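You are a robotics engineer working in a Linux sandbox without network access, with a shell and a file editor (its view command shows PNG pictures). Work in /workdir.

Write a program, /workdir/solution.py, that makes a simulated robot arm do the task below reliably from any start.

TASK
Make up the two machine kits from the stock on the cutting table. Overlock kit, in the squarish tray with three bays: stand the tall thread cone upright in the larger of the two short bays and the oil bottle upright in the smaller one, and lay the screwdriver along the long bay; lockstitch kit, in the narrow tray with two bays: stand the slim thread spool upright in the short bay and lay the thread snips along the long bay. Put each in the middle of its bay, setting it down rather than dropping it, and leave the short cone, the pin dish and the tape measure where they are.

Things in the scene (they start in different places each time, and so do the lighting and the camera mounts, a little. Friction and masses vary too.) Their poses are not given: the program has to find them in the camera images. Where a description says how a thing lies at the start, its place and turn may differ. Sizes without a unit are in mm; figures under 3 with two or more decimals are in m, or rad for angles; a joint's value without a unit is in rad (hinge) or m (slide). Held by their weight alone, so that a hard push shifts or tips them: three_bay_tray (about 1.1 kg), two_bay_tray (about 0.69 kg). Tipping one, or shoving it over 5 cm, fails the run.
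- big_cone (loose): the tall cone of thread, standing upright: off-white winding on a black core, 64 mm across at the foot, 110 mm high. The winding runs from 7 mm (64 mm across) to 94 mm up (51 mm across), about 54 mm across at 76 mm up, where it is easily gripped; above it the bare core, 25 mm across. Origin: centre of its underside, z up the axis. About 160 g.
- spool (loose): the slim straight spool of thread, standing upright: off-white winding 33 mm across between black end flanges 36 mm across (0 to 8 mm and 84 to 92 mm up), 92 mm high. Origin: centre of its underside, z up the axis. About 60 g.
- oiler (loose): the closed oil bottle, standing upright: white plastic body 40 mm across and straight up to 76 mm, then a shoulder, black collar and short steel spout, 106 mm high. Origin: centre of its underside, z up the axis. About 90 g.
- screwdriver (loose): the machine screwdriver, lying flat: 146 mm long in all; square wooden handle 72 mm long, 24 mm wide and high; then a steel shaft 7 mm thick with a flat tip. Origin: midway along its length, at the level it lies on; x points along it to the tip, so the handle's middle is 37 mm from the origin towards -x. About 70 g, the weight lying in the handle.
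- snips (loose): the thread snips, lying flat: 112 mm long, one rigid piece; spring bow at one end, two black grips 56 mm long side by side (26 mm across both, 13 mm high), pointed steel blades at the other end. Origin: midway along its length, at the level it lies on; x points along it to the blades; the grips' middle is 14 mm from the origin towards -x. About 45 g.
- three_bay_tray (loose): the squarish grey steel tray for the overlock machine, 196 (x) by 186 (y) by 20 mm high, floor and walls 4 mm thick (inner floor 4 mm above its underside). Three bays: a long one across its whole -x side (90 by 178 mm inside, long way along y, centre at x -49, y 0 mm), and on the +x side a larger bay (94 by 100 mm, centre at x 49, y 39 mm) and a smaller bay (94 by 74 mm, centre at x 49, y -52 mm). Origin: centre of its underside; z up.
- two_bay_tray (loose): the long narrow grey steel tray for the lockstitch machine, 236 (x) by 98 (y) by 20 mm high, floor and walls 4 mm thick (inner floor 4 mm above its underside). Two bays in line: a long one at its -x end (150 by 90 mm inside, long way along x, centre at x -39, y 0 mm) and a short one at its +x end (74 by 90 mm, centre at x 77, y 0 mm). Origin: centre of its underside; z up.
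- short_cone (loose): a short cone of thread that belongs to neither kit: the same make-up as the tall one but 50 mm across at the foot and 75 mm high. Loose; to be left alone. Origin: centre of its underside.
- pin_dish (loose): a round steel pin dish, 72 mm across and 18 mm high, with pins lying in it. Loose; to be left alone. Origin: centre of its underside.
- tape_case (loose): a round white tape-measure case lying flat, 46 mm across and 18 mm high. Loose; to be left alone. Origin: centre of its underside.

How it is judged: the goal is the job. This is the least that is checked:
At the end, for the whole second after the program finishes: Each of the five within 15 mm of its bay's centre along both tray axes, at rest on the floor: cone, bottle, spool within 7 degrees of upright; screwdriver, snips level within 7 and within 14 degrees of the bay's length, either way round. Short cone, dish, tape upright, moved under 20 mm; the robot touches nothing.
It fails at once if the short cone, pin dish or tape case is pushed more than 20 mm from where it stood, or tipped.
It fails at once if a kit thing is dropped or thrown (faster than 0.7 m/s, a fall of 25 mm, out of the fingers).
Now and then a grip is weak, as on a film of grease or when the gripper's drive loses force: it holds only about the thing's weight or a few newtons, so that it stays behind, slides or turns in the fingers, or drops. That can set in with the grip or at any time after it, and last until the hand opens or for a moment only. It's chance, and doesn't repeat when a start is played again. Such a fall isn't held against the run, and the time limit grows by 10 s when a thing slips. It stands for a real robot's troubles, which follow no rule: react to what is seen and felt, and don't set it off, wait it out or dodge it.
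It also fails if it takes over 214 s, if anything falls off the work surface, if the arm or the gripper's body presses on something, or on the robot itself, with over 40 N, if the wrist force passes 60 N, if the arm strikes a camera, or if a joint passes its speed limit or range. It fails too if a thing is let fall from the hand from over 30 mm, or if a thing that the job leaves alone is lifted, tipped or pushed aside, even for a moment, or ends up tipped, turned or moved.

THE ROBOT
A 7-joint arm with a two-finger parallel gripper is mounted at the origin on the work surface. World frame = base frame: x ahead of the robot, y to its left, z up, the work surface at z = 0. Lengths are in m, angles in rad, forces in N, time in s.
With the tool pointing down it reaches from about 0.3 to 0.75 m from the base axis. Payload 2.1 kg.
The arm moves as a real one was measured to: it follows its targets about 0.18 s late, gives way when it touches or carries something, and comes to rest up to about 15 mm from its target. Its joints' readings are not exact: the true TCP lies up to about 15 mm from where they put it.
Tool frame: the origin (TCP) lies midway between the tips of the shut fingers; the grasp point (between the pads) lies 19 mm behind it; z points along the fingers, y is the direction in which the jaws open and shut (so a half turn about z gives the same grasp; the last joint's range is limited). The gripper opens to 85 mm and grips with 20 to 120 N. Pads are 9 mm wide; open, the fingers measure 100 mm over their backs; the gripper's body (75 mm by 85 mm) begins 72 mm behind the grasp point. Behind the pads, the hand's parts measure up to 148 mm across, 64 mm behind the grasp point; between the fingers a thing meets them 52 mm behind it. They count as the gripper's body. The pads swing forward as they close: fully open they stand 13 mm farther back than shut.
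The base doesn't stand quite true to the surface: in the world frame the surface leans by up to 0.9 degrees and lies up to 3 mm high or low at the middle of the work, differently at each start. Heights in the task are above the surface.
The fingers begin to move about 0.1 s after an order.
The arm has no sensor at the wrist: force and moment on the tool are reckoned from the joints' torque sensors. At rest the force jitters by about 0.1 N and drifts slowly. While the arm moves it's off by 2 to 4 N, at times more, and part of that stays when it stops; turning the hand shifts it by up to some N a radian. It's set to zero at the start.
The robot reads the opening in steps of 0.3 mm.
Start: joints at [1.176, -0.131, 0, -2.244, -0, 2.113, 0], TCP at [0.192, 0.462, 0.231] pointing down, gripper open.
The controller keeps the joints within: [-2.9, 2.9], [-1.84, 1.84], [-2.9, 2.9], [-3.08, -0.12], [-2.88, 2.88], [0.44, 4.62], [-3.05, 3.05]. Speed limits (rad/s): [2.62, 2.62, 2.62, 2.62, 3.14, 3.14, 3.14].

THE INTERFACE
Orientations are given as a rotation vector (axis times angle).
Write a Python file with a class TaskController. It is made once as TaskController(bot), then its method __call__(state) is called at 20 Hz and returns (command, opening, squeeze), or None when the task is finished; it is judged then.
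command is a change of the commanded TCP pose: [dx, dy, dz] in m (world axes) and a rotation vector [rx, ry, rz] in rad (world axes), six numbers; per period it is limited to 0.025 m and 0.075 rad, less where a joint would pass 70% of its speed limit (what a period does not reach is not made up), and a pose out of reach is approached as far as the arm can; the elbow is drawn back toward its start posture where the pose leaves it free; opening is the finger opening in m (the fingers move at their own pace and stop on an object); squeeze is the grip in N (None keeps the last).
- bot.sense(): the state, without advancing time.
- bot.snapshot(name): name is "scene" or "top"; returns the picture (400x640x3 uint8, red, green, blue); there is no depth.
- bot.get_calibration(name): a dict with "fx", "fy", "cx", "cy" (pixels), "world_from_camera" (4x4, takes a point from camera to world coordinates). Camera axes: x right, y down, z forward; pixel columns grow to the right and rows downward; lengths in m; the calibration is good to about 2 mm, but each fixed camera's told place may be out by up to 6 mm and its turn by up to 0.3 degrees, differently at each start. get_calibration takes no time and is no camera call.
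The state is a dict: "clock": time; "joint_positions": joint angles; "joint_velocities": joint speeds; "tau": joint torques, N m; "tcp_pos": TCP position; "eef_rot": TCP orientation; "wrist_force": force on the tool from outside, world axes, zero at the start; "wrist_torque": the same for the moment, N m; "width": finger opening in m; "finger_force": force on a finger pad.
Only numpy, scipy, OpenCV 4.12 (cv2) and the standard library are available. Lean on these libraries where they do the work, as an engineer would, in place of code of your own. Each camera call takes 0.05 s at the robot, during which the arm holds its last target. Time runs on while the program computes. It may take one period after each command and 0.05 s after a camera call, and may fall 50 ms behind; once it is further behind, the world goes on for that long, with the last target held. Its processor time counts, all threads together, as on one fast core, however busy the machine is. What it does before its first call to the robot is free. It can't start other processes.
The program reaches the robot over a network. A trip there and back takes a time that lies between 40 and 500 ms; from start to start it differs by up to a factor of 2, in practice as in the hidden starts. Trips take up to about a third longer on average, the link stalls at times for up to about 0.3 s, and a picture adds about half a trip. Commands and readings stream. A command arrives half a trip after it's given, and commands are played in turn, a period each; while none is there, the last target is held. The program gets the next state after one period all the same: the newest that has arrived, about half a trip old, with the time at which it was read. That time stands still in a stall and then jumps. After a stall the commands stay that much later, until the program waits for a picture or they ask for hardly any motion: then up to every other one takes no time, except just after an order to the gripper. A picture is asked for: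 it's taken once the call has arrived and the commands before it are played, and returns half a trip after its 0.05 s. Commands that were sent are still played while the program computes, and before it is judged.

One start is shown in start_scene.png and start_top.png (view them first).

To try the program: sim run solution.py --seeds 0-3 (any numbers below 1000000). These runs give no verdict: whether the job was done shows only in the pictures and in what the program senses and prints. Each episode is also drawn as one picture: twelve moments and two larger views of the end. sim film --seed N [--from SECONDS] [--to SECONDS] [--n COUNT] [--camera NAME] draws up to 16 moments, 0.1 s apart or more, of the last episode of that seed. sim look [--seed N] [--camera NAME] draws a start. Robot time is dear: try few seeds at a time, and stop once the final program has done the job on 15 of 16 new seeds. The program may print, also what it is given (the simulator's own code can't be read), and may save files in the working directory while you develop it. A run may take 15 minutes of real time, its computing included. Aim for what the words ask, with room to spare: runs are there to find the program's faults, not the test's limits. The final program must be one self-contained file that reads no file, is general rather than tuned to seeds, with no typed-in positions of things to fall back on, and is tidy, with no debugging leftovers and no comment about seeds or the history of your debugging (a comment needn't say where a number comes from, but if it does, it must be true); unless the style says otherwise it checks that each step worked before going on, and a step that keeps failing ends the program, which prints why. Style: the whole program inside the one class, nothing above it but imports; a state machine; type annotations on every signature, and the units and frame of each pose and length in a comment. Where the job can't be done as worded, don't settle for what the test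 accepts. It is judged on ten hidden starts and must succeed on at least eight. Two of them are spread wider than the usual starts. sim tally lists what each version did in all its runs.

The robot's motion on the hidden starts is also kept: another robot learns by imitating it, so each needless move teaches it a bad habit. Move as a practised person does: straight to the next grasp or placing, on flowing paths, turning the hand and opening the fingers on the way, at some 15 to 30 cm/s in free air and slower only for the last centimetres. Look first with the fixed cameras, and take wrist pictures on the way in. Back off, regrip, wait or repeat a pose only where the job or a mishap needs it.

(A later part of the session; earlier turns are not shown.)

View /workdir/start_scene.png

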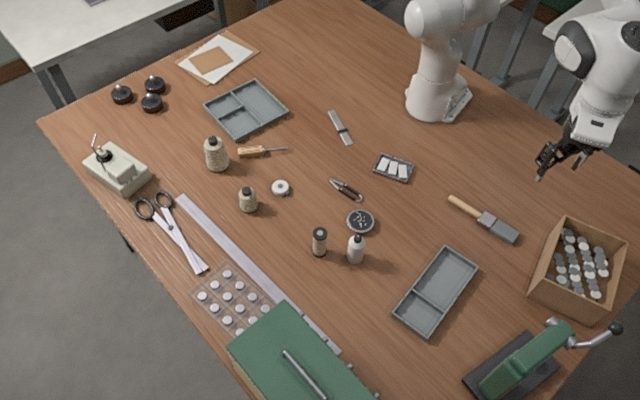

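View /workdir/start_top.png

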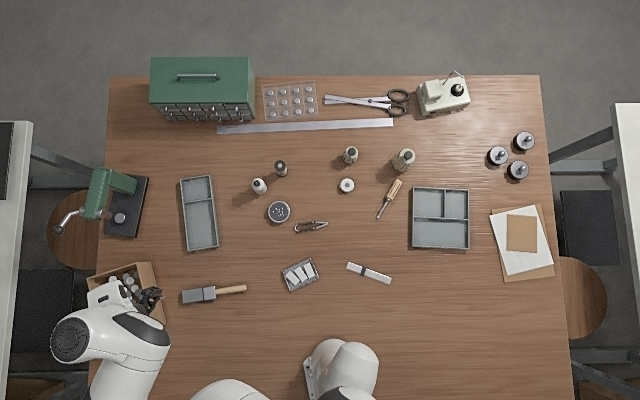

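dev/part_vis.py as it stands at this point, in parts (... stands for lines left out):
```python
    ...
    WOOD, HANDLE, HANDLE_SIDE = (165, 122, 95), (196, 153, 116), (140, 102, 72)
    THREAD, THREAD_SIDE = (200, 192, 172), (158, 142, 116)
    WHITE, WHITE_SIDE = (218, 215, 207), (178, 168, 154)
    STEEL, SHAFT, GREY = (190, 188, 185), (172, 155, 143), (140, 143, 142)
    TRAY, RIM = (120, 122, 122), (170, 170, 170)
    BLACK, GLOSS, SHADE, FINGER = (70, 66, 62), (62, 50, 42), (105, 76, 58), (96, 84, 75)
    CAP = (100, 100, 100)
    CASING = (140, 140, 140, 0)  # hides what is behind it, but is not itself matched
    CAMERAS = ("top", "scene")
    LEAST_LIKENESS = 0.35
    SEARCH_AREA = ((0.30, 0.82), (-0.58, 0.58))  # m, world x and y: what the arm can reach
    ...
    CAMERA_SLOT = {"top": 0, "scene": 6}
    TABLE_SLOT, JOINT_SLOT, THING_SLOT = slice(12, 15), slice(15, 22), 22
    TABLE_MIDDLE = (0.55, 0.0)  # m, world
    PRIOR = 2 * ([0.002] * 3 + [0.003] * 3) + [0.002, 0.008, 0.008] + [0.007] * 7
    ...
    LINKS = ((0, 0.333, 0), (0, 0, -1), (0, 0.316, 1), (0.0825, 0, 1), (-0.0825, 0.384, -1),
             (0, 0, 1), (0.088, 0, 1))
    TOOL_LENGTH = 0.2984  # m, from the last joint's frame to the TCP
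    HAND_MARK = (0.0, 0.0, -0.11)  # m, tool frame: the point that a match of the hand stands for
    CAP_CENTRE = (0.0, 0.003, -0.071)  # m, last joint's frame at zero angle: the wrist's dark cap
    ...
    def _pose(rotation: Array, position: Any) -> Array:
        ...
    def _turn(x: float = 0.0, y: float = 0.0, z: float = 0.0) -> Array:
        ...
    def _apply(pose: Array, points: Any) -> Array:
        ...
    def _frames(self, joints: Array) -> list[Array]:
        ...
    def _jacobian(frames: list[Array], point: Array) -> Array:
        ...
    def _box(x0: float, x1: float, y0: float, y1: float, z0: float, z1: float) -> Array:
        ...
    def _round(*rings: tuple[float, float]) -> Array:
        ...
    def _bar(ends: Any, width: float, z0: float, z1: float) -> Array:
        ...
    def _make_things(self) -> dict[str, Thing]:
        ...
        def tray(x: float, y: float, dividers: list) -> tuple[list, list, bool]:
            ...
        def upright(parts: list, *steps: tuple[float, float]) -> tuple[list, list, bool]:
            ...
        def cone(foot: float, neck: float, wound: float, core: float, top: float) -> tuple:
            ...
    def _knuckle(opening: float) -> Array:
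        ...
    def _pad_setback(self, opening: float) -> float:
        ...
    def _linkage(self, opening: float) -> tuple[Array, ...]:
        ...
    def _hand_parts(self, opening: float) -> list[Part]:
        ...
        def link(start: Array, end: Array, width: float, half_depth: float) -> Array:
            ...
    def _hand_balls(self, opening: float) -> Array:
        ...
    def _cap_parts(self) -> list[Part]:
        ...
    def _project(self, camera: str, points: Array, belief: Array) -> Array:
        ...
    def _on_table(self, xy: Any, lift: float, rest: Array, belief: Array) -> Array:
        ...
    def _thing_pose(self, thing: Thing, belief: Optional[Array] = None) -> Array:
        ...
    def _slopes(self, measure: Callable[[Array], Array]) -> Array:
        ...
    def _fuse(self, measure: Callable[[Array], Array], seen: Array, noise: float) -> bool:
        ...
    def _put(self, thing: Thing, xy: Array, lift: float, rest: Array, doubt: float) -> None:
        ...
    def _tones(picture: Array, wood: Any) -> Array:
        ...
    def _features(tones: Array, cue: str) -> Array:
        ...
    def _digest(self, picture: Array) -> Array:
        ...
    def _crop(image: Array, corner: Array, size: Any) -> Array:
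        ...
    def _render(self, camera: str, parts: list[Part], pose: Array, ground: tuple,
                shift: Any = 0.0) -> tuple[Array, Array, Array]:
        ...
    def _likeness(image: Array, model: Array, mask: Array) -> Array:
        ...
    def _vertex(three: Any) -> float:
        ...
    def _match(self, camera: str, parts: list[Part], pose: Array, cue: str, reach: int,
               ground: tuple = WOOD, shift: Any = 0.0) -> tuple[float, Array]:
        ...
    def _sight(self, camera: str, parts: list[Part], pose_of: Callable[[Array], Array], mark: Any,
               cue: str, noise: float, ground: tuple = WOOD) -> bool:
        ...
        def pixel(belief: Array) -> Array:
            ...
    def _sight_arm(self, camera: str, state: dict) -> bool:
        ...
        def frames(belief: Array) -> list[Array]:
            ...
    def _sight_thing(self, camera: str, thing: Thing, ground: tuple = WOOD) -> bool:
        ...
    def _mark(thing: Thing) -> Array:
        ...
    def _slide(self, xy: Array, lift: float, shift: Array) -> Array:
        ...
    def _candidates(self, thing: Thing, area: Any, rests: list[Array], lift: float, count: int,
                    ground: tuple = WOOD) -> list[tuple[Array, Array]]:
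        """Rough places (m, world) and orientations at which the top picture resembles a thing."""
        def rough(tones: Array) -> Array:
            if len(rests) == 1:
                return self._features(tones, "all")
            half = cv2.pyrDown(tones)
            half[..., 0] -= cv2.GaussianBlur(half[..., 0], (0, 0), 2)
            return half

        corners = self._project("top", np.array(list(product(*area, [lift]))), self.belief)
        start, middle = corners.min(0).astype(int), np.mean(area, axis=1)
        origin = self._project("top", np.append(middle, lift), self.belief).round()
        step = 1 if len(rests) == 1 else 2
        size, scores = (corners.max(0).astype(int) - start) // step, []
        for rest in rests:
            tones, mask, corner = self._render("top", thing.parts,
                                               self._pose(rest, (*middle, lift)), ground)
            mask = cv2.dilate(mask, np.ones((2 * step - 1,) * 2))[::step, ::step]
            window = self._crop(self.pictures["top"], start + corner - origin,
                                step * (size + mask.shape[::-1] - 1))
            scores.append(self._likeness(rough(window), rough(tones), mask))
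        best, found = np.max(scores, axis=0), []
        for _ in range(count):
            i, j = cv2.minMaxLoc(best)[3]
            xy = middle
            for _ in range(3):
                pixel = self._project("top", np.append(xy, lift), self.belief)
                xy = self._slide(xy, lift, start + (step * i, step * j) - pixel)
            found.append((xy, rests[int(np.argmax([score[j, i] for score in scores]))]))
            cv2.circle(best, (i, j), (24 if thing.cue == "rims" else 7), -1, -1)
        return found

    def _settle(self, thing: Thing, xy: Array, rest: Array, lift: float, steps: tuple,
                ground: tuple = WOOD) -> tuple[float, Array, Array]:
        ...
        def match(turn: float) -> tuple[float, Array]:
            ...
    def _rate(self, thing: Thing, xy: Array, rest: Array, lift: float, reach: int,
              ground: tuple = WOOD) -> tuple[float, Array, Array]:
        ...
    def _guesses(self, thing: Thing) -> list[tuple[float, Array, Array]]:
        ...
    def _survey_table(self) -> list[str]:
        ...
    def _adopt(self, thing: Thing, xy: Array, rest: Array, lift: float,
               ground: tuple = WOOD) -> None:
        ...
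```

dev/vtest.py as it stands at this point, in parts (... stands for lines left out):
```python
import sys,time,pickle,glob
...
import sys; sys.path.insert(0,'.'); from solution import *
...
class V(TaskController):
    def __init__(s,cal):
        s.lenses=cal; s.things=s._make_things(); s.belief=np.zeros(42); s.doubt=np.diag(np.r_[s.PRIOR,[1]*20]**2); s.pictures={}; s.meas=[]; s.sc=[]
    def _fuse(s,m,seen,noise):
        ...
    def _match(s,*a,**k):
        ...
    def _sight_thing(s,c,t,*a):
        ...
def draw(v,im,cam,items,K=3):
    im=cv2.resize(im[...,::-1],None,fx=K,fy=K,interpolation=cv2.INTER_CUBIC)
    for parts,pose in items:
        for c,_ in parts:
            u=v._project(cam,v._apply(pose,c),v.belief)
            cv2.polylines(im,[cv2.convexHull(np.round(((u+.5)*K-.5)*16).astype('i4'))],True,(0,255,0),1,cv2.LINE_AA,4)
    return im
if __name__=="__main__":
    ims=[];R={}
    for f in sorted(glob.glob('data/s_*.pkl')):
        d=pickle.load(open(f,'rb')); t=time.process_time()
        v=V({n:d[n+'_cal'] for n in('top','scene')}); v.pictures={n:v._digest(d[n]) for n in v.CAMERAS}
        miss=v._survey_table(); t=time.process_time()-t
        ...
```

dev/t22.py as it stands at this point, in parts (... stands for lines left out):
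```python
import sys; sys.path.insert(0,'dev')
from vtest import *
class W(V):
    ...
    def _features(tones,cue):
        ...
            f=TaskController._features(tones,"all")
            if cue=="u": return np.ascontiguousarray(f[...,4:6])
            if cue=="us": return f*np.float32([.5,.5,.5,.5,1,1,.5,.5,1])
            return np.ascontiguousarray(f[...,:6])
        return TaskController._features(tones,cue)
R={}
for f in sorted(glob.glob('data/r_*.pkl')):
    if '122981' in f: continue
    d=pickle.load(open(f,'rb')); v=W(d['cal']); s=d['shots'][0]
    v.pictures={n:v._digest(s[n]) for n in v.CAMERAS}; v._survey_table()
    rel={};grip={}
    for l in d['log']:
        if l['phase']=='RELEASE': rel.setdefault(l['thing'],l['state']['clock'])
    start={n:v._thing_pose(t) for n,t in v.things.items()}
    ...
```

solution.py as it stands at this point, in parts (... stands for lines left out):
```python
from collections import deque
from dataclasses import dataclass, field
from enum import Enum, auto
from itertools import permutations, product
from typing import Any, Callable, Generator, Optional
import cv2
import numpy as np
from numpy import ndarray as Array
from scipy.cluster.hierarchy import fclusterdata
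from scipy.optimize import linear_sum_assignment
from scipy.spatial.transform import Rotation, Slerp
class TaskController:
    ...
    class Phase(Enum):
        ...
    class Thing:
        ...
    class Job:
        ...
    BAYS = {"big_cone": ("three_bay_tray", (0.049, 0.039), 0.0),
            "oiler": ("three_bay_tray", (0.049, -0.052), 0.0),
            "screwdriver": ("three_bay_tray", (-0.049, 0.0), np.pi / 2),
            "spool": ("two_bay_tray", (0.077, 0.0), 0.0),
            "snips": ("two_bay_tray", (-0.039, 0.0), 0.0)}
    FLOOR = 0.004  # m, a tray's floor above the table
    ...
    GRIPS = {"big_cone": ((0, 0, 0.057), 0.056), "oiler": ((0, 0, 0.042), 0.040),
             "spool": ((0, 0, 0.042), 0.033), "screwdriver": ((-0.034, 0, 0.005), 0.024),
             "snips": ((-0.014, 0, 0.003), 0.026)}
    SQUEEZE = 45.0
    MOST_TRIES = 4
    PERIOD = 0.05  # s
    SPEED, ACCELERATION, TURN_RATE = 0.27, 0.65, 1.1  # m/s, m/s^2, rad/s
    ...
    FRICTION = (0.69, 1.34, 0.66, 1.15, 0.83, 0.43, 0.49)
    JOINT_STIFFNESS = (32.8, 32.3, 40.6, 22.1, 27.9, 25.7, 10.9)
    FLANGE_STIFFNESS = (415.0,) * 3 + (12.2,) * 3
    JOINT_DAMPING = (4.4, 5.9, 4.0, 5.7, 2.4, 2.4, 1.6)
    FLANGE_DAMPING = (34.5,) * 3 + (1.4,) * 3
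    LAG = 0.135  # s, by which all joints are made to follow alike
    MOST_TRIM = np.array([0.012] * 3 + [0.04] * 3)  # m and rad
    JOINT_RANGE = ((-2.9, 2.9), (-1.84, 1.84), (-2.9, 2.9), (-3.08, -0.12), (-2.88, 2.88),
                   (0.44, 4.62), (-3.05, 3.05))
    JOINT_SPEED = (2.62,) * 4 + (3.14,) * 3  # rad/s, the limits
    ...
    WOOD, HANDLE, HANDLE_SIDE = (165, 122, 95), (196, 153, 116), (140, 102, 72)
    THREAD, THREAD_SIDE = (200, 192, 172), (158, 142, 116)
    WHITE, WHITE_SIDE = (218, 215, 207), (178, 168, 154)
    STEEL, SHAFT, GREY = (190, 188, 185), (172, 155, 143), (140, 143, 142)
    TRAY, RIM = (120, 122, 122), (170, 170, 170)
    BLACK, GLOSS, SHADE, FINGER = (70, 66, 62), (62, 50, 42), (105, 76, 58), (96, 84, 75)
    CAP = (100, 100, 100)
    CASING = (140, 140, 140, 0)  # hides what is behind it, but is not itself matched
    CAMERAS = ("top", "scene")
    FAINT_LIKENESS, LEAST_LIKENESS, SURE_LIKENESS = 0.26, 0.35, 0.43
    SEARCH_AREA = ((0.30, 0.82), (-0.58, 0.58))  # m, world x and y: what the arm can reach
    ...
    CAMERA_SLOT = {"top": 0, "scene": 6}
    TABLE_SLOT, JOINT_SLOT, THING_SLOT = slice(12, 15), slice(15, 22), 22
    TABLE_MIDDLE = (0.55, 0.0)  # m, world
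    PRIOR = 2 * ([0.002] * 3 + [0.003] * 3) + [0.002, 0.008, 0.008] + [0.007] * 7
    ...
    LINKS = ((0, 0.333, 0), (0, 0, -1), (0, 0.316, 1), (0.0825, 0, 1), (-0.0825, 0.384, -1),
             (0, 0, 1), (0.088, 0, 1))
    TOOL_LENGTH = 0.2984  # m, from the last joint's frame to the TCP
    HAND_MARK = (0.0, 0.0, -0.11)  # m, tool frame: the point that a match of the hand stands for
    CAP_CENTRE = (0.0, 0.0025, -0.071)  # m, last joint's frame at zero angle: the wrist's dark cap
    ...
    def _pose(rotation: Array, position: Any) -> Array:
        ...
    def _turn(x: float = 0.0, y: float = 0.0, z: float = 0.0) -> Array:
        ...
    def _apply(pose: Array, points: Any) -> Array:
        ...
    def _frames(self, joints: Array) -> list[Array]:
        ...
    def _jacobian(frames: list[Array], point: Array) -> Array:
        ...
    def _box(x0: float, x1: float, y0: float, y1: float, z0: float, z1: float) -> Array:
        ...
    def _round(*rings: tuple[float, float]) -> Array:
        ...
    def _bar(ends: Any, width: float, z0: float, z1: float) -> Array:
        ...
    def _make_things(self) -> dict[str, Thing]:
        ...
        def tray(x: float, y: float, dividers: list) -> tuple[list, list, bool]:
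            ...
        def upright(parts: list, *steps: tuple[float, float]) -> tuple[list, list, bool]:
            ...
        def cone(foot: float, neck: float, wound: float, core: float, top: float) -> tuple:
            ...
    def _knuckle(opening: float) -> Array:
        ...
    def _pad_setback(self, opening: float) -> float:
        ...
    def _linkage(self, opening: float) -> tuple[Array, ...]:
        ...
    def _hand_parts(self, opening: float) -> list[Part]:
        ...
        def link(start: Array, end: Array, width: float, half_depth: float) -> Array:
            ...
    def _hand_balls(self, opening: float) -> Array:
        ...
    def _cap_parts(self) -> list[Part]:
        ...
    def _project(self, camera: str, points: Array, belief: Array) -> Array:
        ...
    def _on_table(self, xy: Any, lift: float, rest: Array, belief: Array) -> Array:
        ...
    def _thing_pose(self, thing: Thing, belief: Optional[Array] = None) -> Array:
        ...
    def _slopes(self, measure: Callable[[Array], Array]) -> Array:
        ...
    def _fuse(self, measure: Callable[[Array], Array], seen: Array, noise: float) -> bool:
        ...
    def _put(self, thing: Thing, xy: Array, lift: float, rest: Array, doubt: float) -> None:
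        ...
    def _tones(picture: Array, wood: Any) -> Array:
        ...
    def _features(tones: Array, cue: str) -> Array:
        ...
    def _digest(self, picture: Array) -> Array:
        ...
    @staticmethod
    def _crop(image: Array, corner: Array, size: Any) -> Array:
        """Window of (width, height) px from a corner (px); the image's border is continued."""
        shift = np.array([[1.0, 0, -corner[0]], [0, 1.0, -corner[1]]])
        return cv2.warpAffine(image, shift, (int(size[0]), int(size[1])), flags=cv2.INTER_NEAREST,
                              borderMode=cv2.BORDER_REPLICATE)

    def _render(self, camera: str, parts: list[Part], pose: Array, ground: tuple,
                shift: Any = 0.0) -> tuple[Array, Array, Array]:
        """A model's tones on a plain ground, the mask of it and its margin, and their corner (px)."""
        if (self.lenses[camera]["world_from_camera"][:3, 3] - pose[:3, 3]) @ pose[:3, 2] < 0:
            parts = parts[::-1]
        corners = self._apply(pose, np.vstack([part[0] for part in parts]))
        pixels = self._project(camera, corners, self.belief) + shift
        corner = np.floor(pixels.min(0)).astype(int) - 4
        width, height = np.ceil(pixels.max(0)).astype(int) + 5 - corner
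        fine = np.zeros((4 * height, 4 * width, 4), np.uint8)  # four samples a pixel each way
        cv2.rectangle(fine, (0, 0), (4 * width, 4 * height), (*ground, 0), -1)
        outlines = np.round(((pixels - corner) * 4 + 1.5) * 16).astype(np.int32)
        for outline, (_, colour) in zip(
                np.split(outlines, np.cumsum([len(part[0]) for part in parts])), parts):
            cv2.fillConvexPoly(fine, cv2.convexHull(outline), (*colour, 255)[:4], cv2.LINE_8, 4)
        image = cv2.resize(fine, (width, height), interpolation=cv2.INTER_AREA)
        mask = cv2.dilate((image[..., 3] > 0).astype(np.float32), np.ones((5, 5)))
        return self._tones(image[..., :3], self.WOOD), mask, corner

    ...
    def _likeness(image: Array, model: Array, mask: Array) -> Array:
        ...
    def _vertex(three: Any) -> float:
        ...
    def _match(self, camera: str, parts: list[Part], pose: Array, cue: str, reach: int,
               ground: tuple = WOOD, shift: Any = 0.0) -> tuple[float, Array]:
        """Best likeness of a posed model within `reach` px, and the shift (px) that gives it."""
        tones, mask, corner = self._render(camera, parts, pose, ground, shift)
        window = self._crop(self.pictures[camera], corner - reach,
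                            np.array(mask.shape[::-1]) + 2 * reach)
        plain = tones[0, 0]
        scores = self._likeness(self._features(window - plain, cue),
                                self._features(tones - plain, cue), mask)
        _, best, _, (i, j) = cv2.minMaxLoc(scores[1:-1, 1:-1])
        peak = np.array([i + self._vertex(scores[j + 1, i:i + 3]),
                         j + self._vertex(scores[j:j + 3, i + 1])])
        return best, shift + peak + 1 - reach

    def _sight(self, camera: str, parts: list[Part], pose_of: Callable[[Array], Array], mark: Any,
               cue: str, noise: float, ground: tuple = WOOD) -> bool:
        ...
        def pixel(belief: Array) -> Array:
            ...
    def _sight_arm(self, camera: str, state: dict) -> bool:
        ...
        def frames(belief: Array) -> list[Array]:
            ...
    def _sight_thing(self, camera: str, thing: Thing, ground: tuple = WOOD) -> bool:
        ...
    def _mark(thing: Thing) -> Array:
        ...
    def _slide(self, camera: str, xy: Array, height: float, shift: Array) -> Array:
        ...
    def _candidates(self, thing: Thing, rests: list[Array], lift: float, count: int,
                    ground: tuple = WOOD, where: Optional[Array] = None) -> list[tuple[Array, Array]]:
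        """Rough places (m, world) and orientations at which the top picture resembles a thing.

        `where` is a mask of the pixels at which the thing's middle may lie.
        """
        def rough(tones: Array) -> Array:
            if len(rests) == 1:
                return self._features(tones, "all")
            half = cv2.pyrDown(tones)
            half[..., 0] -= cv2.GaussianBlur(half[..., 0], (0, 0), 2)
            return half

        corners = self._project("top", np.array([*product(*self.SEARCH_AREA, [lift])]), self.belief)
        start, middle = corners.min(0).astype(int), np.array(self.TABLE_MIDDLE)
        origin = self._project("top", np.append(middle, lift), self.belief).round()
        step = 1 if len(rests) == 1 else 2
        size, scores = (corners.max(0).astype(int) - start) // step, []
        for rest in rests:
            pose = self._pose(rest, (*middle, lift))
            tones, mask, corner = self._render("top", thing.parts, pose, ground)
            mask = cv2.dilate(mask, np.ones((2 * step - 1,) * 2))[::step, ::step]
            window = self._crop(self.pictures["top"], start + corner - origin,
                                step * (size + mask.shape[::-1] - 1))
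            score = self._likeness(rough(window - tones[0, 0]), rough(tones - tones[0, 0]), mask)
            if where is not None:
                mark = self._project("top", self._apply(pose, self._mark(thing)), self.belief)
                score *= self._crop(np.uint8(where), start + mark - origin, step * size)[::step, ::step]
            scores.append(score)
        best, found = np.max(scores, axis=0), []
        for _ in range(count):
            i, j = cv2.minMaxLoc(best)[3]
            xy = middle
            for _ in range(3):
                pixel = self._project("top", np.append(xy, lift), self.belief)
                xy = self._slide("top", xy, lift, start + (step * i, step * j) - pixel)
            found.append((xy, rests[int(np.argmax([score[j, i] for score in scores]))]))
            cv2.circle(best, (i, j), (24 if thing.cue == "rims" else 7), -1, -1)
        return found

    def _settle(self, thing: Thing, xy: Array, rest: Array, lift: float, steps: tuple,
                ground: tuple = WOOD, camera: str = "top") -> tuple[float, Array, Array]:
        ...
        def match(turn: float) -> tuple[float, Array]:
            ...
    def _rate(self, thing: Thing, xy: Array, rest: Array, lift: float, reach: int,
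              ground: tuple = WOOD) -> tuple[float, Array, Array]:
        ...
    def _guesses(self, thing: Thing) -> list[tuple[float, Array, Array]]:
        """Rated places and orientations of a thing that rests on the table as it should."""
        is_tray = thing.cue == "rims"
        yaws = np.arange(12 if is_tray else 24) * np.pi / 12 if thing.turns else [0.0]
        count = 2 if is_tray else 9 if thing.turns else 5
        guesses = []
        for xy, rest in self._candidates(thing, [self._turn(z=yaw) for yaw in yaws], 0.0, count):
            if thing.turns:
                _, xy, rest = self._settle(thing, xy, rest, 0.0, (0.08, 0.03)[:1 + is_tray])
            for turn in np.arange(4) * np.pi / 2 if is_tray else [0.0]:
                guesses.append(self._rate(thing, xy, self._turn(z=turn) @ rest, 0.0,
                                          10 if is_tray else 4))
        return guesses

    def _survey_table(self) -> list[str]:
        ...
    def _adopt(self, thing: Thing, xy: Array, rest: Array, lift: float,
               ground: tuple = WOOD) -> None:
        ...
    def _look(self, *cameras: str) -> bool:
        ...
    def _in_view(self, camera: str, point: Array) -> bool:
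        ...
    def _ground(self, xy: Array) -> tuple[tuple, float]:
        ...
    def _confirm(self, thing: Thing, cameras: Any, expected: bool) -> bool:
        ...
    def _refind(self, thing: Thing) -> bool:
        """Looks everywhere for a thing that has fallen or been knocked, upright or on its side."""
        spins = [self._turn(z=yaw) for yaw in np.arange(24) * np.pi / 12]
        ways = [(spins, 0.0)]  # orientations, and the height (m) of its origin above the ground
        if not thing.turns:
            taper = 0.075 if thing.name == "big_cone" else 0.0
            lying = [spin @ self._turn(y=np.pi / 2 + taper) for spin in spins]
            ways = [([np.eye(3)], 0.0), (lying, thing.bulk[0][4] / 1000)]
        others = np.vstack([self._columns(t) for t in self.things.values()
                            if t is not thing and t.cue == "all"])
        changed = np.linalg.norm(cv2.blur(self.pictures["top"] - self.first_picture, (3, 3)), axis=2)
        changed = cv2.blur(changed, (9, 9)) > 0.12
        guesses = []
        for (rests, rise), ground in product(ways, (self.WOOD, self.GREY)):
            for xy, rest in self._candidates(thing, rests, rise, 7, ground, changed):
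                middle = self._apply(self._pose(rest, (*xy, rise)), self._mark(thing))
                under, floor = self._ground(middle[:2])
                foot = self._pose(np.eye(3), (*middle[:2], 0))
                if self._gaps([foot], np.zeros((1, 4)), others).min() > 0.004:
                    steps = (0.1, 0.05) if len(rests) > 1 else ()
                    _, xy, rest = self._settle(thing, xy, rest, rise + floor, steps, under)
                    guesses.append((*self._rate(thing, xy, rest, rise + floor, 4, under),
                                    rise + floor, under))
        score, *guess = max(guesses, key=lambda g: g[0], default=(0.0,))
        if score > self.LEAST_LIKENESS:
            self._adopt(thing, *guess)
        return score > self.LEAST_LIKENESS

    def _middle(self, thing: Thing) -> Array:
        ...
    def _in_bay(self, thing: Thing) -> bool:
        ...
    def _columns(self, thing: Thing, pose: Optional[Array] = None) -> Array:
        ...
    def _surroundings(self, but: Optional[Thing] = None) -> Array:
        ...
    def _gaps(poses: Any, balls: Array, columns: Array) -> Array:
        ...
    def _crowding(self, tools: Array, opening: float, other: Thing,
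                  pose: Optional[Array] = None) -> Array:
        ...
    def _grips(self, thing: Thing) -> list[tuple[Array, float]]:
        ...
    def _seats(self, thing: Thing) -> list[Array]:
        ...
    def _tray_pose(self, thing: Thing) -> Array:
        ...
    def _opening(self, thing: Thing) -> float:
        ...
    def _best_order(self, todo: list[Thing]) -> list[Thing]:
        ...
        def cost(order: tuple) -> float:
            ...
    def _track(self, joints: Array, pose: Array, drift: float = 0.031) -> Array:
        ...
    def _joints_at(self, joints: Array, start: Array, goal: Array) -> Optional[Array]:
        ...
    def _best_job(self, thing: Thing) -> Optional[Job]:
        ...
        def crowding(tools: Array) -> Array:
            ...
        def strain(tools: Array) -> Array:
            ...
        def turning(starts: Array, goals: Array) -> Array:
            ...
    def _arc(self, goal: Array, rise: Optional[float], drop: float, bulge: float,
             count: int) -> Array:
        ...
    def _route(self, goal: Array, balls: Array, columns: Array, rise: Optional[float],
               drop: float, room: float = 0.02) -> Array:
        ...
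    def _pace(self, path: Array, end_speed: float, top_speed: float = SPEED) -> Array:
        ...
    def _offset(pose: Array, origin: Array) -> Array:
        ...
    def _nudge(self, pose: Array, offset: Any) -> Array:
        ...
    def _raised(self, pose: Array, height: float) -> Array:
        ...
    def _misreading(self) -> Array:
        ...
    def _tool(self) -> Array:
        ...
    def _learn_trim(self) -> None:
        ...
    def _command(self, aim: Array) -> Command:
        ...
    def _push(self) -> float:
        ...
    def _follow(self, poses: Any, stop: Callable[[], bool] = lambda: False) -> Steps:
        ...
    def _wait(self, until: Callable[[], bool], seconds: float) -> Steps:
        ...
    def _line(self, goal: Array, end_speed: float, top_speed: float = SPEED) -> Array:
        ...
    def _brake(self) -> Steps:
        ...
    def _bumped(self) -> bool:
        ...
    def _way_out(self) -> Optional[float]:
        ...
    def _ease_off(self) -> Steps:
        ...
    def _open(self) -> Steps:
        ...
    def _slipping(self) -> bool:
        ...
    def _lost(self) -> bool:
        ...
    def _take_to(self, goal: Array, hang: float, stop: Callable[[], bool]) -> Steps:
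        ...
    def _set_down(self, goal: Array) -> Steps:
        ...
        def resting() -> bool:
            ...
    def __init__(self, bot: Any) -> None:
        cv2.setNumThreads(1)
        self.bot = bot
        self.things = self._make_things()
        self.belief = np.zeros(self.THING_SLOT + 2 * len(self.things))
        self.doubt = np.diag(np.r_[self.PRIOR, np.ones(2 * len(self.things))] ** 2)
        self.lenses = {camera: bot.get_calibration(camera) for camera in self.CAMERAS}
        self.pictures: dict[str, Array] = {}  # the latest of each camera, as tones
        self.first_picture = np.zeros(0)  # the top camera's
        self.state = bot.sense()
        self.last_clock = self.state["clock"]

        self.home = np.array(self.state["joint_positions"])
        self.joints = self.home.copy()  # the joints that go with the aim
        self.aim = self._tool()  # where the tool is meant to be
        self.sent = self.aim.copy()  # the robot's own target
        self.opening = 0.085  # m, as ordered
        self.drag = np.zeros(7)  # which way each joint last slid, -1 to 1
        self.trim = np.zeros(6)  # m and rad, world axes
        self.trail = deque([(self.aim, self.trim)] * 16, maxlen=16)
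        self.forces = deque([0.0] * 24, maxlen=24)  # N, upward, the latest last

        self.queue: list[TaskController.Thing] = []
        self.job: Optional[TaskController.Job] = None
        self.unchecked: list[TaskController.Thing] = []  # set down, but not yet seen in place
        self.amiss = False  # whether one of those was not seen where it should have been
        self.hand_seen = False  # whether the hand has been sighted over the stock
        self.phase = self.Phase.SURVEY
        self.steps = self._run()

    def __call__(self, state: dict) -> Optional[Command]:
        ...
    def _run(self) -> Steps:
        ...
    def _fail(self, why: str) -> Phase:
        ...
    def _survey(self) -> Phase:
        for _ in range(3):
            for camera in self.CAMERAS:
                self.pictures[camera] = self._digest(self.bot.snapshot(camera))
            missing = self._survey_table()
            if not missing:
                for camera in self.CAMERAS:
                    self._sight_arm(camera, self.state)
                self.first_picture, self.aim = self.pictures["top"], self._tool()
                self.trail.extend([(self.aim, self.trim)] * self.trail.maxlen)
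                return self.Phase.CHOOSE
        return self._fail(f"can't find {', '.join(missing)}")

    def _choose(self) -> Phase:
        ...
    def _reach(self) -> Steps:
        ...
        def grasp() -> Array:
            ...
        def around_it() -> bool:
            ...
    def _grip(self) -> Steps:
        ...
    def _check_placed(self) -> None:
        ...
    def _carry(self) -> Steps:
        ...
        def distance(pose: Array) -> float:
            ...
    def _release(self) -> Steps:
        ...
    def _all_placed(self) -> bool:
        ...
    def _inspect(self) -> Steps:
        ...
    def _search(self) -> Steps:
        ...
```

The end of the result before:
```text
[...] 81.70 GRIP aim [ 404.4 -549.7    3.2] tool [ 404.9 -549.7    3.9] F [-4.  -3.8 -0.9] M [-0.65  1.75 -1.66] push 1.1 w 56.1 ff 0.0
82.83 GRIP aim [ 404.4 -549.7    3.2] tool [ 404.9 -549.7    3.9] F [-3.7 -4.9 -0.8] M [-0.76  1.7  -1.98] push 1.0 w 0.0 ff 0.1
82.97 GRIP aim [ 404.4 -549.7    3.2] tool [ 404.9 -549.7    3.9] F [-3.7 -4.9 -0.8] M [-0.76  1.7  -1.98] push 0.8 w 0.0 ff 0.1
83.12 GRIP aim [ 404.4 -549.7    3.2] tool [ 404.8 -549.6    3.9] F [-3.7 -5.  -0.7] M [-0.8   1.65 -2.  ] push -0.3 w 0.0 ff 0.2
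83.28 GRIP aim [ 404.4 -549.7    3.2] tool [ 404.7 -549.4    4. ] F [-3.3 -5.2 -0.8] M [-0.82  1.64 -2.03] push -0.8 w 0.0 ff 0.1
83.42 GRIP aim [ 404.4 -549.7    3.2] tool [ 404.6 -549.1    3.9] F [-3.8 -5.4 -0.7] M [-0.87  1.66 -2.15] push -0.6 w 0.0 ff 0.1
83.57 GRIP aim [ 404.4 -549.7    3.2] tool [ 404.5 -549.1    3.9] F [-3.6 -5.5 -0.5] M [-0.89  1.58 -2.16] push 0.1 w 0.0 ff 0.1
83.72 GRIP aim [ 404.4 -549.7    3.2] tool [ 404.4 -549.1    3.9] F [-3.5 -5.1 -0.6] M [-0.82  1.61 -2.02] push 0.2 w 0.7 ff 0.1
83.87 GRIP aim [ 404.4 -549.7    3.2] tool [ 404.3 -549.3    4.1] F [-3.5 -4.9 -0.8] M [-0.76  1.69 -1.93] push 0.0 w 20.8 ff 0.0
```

```bash
cd /workdir && export OPENBLAS_NUM_THREADS=1 && cat > dev/t23.py <<'E'
import sys; sys.path.insert(0,'dev')
from vtest import *
rows=[]
for k,T in(('950039',35),('962983',50),('122981',58)):
    d=pickle.load(open(f'data/r_{k}.pkl','rb')); v=V(d['cal'])
    print(k,[round(s['top_s']['clock'],1) for s in d['shots'] if 'top' in s])
    s=min((s for s in d['shots'] if 'top' in s),key=lambda s:abs(s['top_s']['clock']-T))
    a,b=v._digest(d['shots'][0]['top']),v._digest(s['top'])
    ch=np.linalg.norm(cv2.blur(b-a,(3,3)),axis=2); m=cv2.blur(ch,(9,9))>.12
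    rows.append(np.hstack([s['top'][...,::-1],np.clip(128+127*(b-a),0,255).astype('u1'),np.dstack([m*255]*3).astype('u1')]))
cv2.imwrite('pics/f.png',np.vstack(rows))
E
python3 dev/t23.py
```

View /workdir/pics/f.png

```text
950039 [0.3, 5.1, 7.2, 13.6, 18.0, 21.0, 26.2, 31.6, 35.0, 39.7, 47.4, 51.5, 58.3, 63.1, 70.3, 74.6, 82.2, 85.6, 88.2, 91.7, 94.3, 97.8]
962983 [0.2, 5.2, 7.0, 11.8, 14.6, 18.5, 24.5, 28.3, 31.0, 36.1, 43.5, 47.1, 49.8, 53.9]
122981 [0.2, 5.1, 6.8, 9.9, 12.2, 18.5, 22.1, 24.8, 29.1, 37.5, 41.3, 43.4, 51.8, 54.9, 57.1, 60.1]
```

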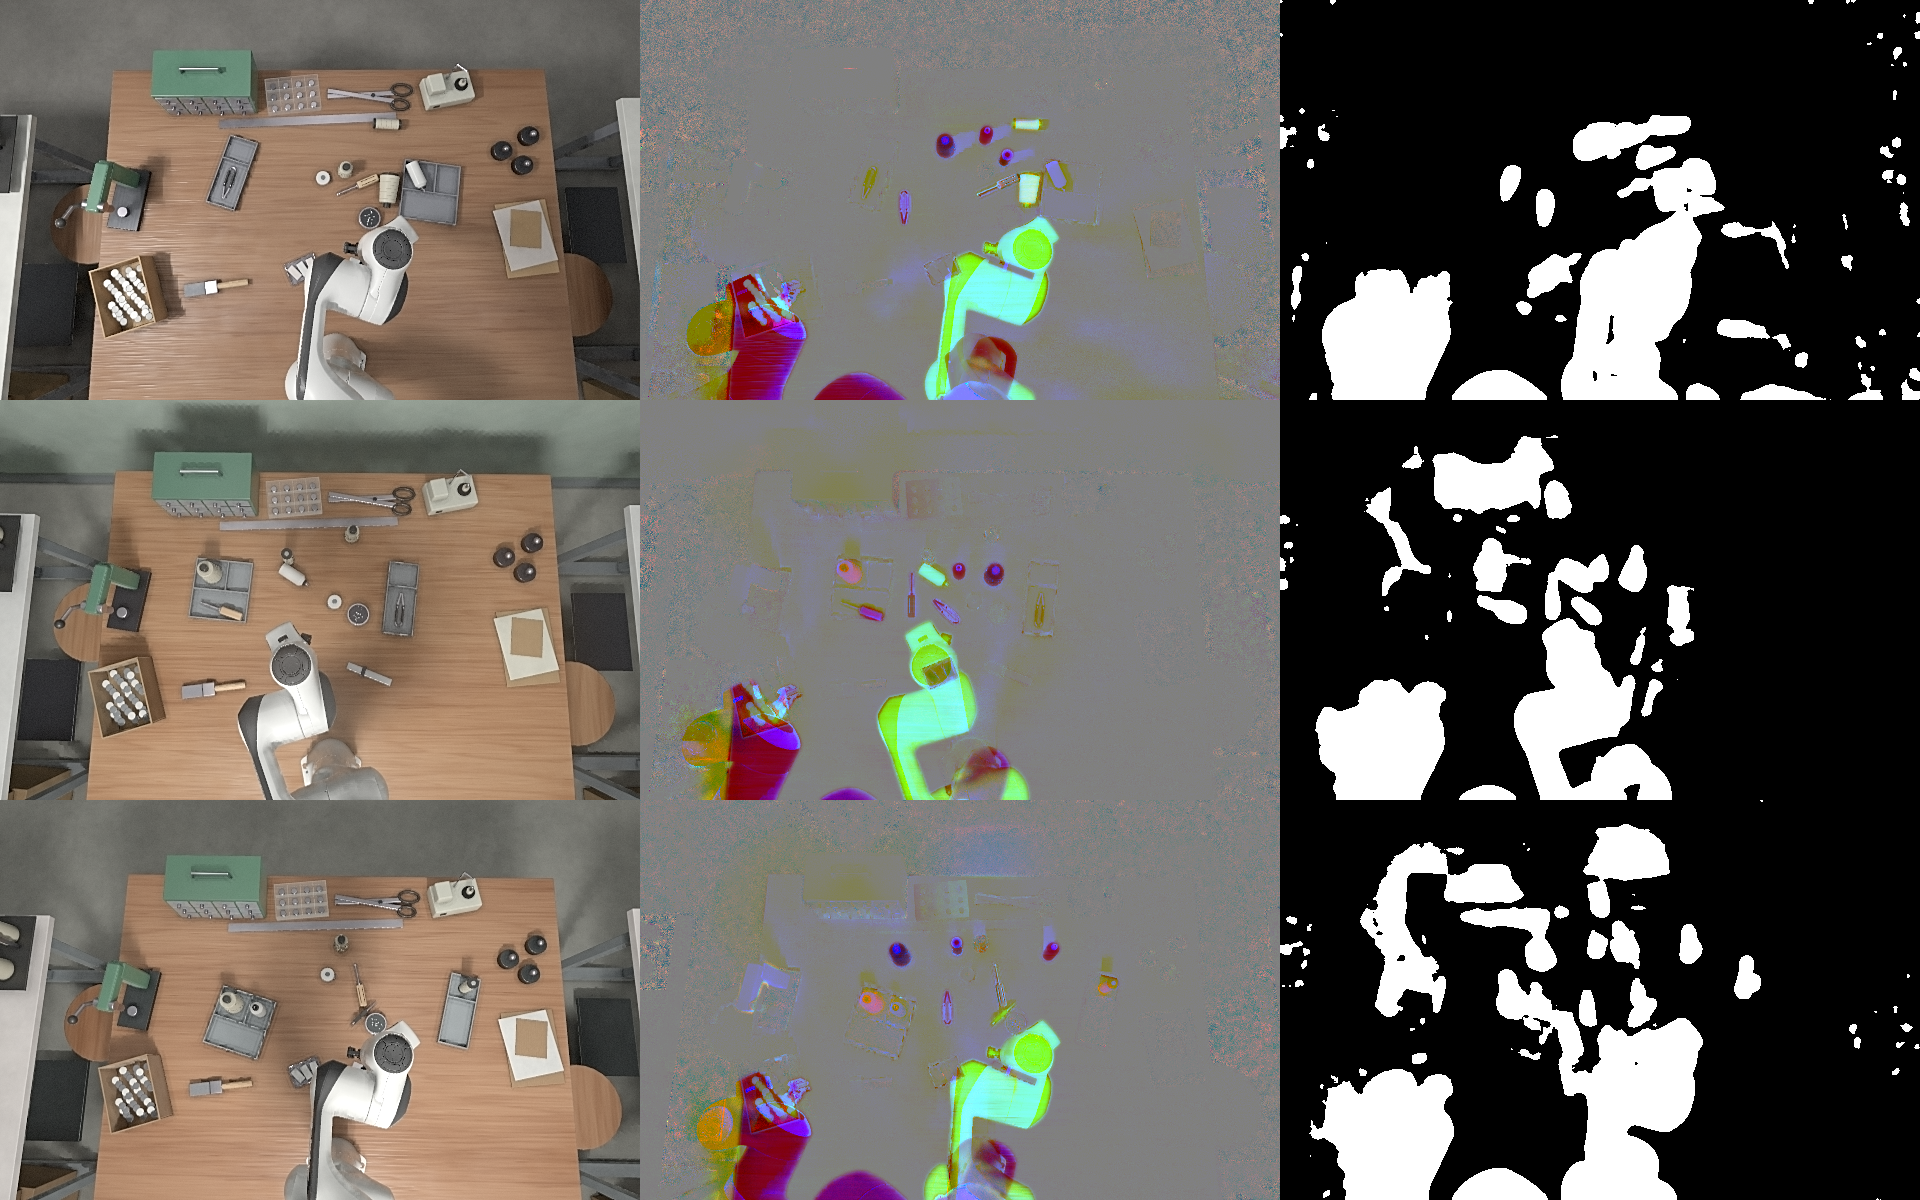

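```bash
cd /workdir && export OPENBLAS_NUM_THREADS=1 && cp solution.py dev/sol_v8.py && cat > dev/p4.py <<'E'
s=open('solution.py').read()
def rep(a,b):
    global s
    assert s.count(a)==1,(s.count(a),a); s=s.replace(a,b)
def between(a,b,new):
    global s
    i=s.index(a); j=s.index(b,i); s=s[:i]+new+s[j:]
rep('''    def _render(self, camera: str, parts''','''    def _window(self, camera: str, cue: str, corner: Array, size: Any) -> Array:
        """A window of a camera's tones; for the small things, less the backdrop once it is known."""
        window = self._crop(self.pictures[camera], corner, size)
        if cue == "all" and camera in self.backdrops:
            window -= self._crop(self.backdrops[camera], corner, size)
        return window

    def _backdrop(self, camera: str) -> Array:
        """A camera's picture with all things but the trays painted out."""
        backdrop = self.pictures[camera].copy()
        for thing in (t for t in self.things.values() if t.cue == "all"):
            _, mask, corner = self._render(camera, thing.parts, self._thing_pose(thing), self.WOOD)
            backdrop[self._crop(mask, -corner, backdrop.shape[1::-1]) > 0] = 0
        return backdrop

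    def _render(self, camera: str, parts''')
rep('''"""A model's tones on a plain ground, the mask of it and its margin, and their corner (px)."""''',
    '''"""A model's tones less its ground's, the mask of it and its margin, their corner (px)."""''')
rep('''        return self._tones(image[..., :3], self.WOOD), mask, corner
''','''        tones = self._tones(image[..., :3], self.WOOD)
        return tones - tones[0, 0], mask, corner
''')
rep('''        window = self._crop(self.pictures[camera], corner - reach,
                            np.array(mask.shape[::-1]) + 2 * reach)
        plain = tones[0, 0]
        scores = self._likeness(self._features(window - plain, cue),
                                self._features(tones - plain, cue), mask)
''','''        window = self._window(camera, cue, corner - reach, np.array(mask.shape[::-1]) + 2 * reach)
        scores = self._likeness(self._features(window, cue), self._features(tones, cue), mask)
''')
rep('''                    ground: tuple = WOOD, where: Optional[Array] = None) -> list[tuple[Array, Array]]:
        """Rough places (m, world) and orientations at which the top picture resembles a thing.

        `where` is a mask of the pixels at which the thing's middle may lie.
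        """
''','''                    ground: tuple = WOOD) -> list[tuple[Array, Array]]:
        """Rough places (m, world) and orientations at which the top picture resembles a thing."""
''')
between('''            window = self._crop(self.pictures["top"], start + corner''','''        best, found = np.max''','''            window = self._window("top", thing.cue, start + corner - origin,
                                  step * (size + mask.shape[::-1] - 1))
            scores.append(self._likeness(rough(window), rough(tones), mask))
''')
between('''        changed = np.linalg.norm(cv2.blur(''','''        guesses = []
        for (rests''','')
rep("rests, rise, 7, ground, changed)","rests, rise, 7, ground)")
rep('''        self.first_picture = np.zeros(0)  # the top camera's
''','''        self.backdrops: dict[str, Array] = {}  # the first of each camera, without the small things
''')
rep('''                self.first_picture, self.aim = self.pictures["top"], self._tool()
''','''                    self.backdrops[camera] = self._backdrop(camera)
                self.aim = self._tool()
''')
open('solution.py','w').write(s)
E
python3 dev/p4.py; sed -i 's/s.pictures={}; s.meas/s.pictures={}; s.backdrops={}; s.meas/' dev/vtest.py
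sed -i "s/v._survey_table()$/v._survey_table(); v.backdrops={c:v._backdrop(c) for c in v.CAMERAS}/; s/if '122981' in f/if f[7:-4] in('122981','950039','962983')/; s/for c in(\"all\",\"u\",\"u2\",\"us\")/for c in(\"all\",)/g" dev/t22.py; python3 dev/t22.py
cat > dev/t24.py <<'E'
import sys; sys.path.insert(0,'dev')
from vtest import *
ims=[]
for k,T,names in(('950039',21,['big_cone','spool']),('950039',35,['big_cone','spool','oiler']),('950039',70.3,['spool','oiler','big_cone']),('962983',31,['oiler','big_cone','screwdriver']),('962983',50,['oiler','big_cone','snips','screwdriver']),('122981',57,['big_cone','oiler','spool','snips']),('122981',24.8,['big_cone','spool']),('741501',42,['big_cone','oiler','screwdriver','snips','spool'])):
    d=pickle.load(open(f'data/r_{k}.pkl','rb')); v=V(d['cal']); s=d['shots'][0]
    v.pictures={n:v._digest(s[n]) for n in v.CAMERAS}; v._survey_table(); v.backdrops={c:v._backdrop(c) for c in v.CAMERAS}
    s=min((s for s in d['shots'] if 'top' in s),key=lambda s:abs(s['top_s']['clock']-T)); v.state=s['top_s']
    v.pictures={n:v._digest(s[n]) for n in v.CAMERAS}
    for n in names: v._put(v.things[n],np.array([0,2.]),0,np.eye(3),.01)
    rate=v._rate
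    for n in names:
        L=[]
        v._rate=lambda *a:(L.append(rate(*a)),L[-1])[1]
        t=time.process_time(); r=v._refind(v.things[n]); L.sort(key=lambda g:-g[0])
        rival=[g for g in L if np.linalg.norm(g[1]-L[0][1])>.03][:1]
        print(k,T,n,r,'%.2f'%L[0][0],L[0][1]*1000,'rival',[('%.2f'%g[0],g[1]*1000) for g in rival],'%.2f s'%(time.process_time()-t))
    ims.append(draw(v,s['top'],'top',[(v.things[n].parts,v._thing_pose(v.things[n])) for n in names],2)[180:620,300:1060])
cv2.imwrite('pics/f.png',np.vstack([np.hstack(ims[i:i+2]) for i in range(0,8,2)]))
E
python3 dev/t24.py
```

View /workdir/pics/f.png

```text
('big_cone', 'scene', 'on flat') 153 ('max', array([0.25]), 'p90', array([0.16]))
('big_cone', 'scene', False) 38 ('max', array([0.12]), 'p90', array([0.1]))
('big_cone', 'scene', True) 49 ('min', array([0.45]), 'p10', array([0.46]))
('big_cone', 'top', 'on flat') 108 ('max', array([0.31]), 'p90', array([0.18]))
('big_cone', 'top', False) 34 ('max', array([0.12]), 'p90', array([0.09]))
('big_cone', 'top', True) 28 ('min', array([0.52]), 'p10', array([0.55]))
('oiler', 'scene', 'on flat') 138 ('max', array([0.14]), 'p90', array([0.11]))
('oiler', 'scene', False) 37 ('max', array([0.18]), 'p90', array([0.12]))
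('oiler', 'scene', True) 48 ('min', array([0.17]), 'p10', array([0.24]))
('oiler', 'top', 'on flat') 108 ('max', array([0.27]), 'p90', array([0.17]))
('oiler', 'top', False) 33 ('max', array([0.15]), 'p90', array([0.14]))
('oiler', 'top', True) 30 ('min', array([0.31]), 'p10', array([0.46]))
('screwdriver', 'scene', False) 57 ('max', array([0.18]), 'p90', array([0.07]))
('screwdriver', 'scene', True) 24 ('min', array([0.42]), 'p10', array([0.44]))
('screwdriver', 'top', False) 44 ('max', array([0.08]), 'p90', array([0.06]))
('screwdriver', 'top', True) 17 ('min', array([0.47]), 'p10', array([0.48]))
('snips', 'scene', False) 54 ('max', array([0.15]), 'p90', array([0.06]))
('snips', 'scene', True) 38 ('min', array([0.39]), 'p10', array([0.55]))
('snips', 'top', False) 40 ('max', array([0.14]), 'p90', array([0.08]))
('snips', 'top', True) 26 ('min', array([0.22]), 'p10', array([0.48]))
('spool', 'scene', 'on flat') 162 ('max', array([0.24]), 'p90', array([0.21]))
('spool', 'scene', False) 58 ('max', array([0.14]), 'p90', array([0.11]))
('spool', 'scene', True) 42 ('min', array([0.49]), 'p10', array([0.52]))
('spool', 'top', 'on flat') 120 ('max', array([0.39]), 'p90', array([0.34]))
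('spool', 'top', False) 41 ('max', array([0.19]), 'p90', array([0.14]))
('spool', 'top', True) 26 ('min', array([0.42]), 'p10', array([0.48]))
950039 21 big_cone True 0.71 [ 570.78 -188.37] rival [('0.59', array([ 466.84, -177.14]))] 0.52 s
950039 21 spool True 0.73 [ 744.31 -139.56] rival [('0.71', array([ 739.35, -231.67]))] 0.29 s
950039 35 big_cone True 0.71 [ 570.77 -188.5 ] rival [('0.59', array([ 466.77, -177.02]))] 0.63 s
950039 35 spool True 0.73 [ 743.8  -139.77] rival [('0.70', array([ 739.53, -231.86]))] 0.33 s
950039 35 oiler True 0.46 [ 609.92 -258.17] rival [('0.39', array([ 423.35, -202.92]))] 0.47 s
950039 70.3 spool True 0.70 [ 740.   -231.96] rival [('0.70', array([ 740.58, -139.68]))] 0.46 s
950039 70.3 oiler True 0.39 [ 453.65 -222.06] rival [('0.35', array([ 432.52, -175.02]))] 0.50 s
950039 70.3 big_cone False 0.25 [333.54  29.36] rival [('0.24', array([ 445.57, -247.63]))] 0.39 s
962983 31 oiler True 0.69 [611.96 163.53] rival [('0.66', array([565.32,  94.21]))] 0.58 s
962983 31 big_cone True 0.56 [330.34 -47.54] rival [('0.46', array([295.33,  49.09]))] 0.65 s
962983 31 screwdriver True 0.56 [515.99 212.02] rival [('0.33', array([ 493.75, -221.21]))] 0.48 s
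962983 50 oiler True 0.70 [611.64 163.83] rival [('0.67', array([564.93,  94.24]))] 0.57 s
962983 50 big_cone True 0.64 [588.16 391.97] rival [('0.32', array([360.44, 203.44]))] 0.63 s
962983 50 snips True 0.64 [ 477.59 -221.65] rival [('0.44', array([467.88, 313.5 ]))] 0.47 s
962983 50 screwdriver True 0.48 [442.8  286.85] rival [('0.46', array([456.58, 359.59]))] 0.51 s
122981 57 big_cone True 0.62 [483.54 344.03] rival [('0.30', array([523.87, 339.94]))] 0.55 s
122981 57 oiler True 0.59 [461.65 257.86] rival [('0.39', array([ 422.06, -193.2 ]))] 0.46 s
122981 57 spool True 0.61 [ 547.05 -414.23] rival [('0.27', array([329.14, -39.93]))] 0.22 s
122981 57 snips False 0.29 [ 579.55 -421.68] rival [('0.23', array([ 553.48, -455.03]))] 0.34 s
122981 24.8 big_cone True 0.63 [483.42 344.25] rival [('0.32', array([431.18, -91.12]))] 0.57 s
122981 24.8 spool True 0.69 [ 613.61 -226.04] rival [('0.64', array([ 622.83, -318.07]))] 0.28 s
741501 42 big_cone True 0.52 [597.03 282.23] rival [('0.28', array([ 438.66, -151.04]))] 0.61 s
741501 42 oiler True 0.45 [584.69 193.32] rival [('0.41', array([ 437.07, -165.97]))] 0.44 s
741501 42 screwdriver True 0.61 [481.76 180.76] rival [('0.55', array([494.25, 254.44]))] 0.51 s
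741501 42 snips True 0.42 [ 496.17 -366.92] rival [('0.24', array([ 642.01, -220.92]))] 0.34 s
741501 42 spool False 0.31 [ 486.66 -339.91] rival [('0.30', array([313.69,  40.43]))] 0.31 s
```

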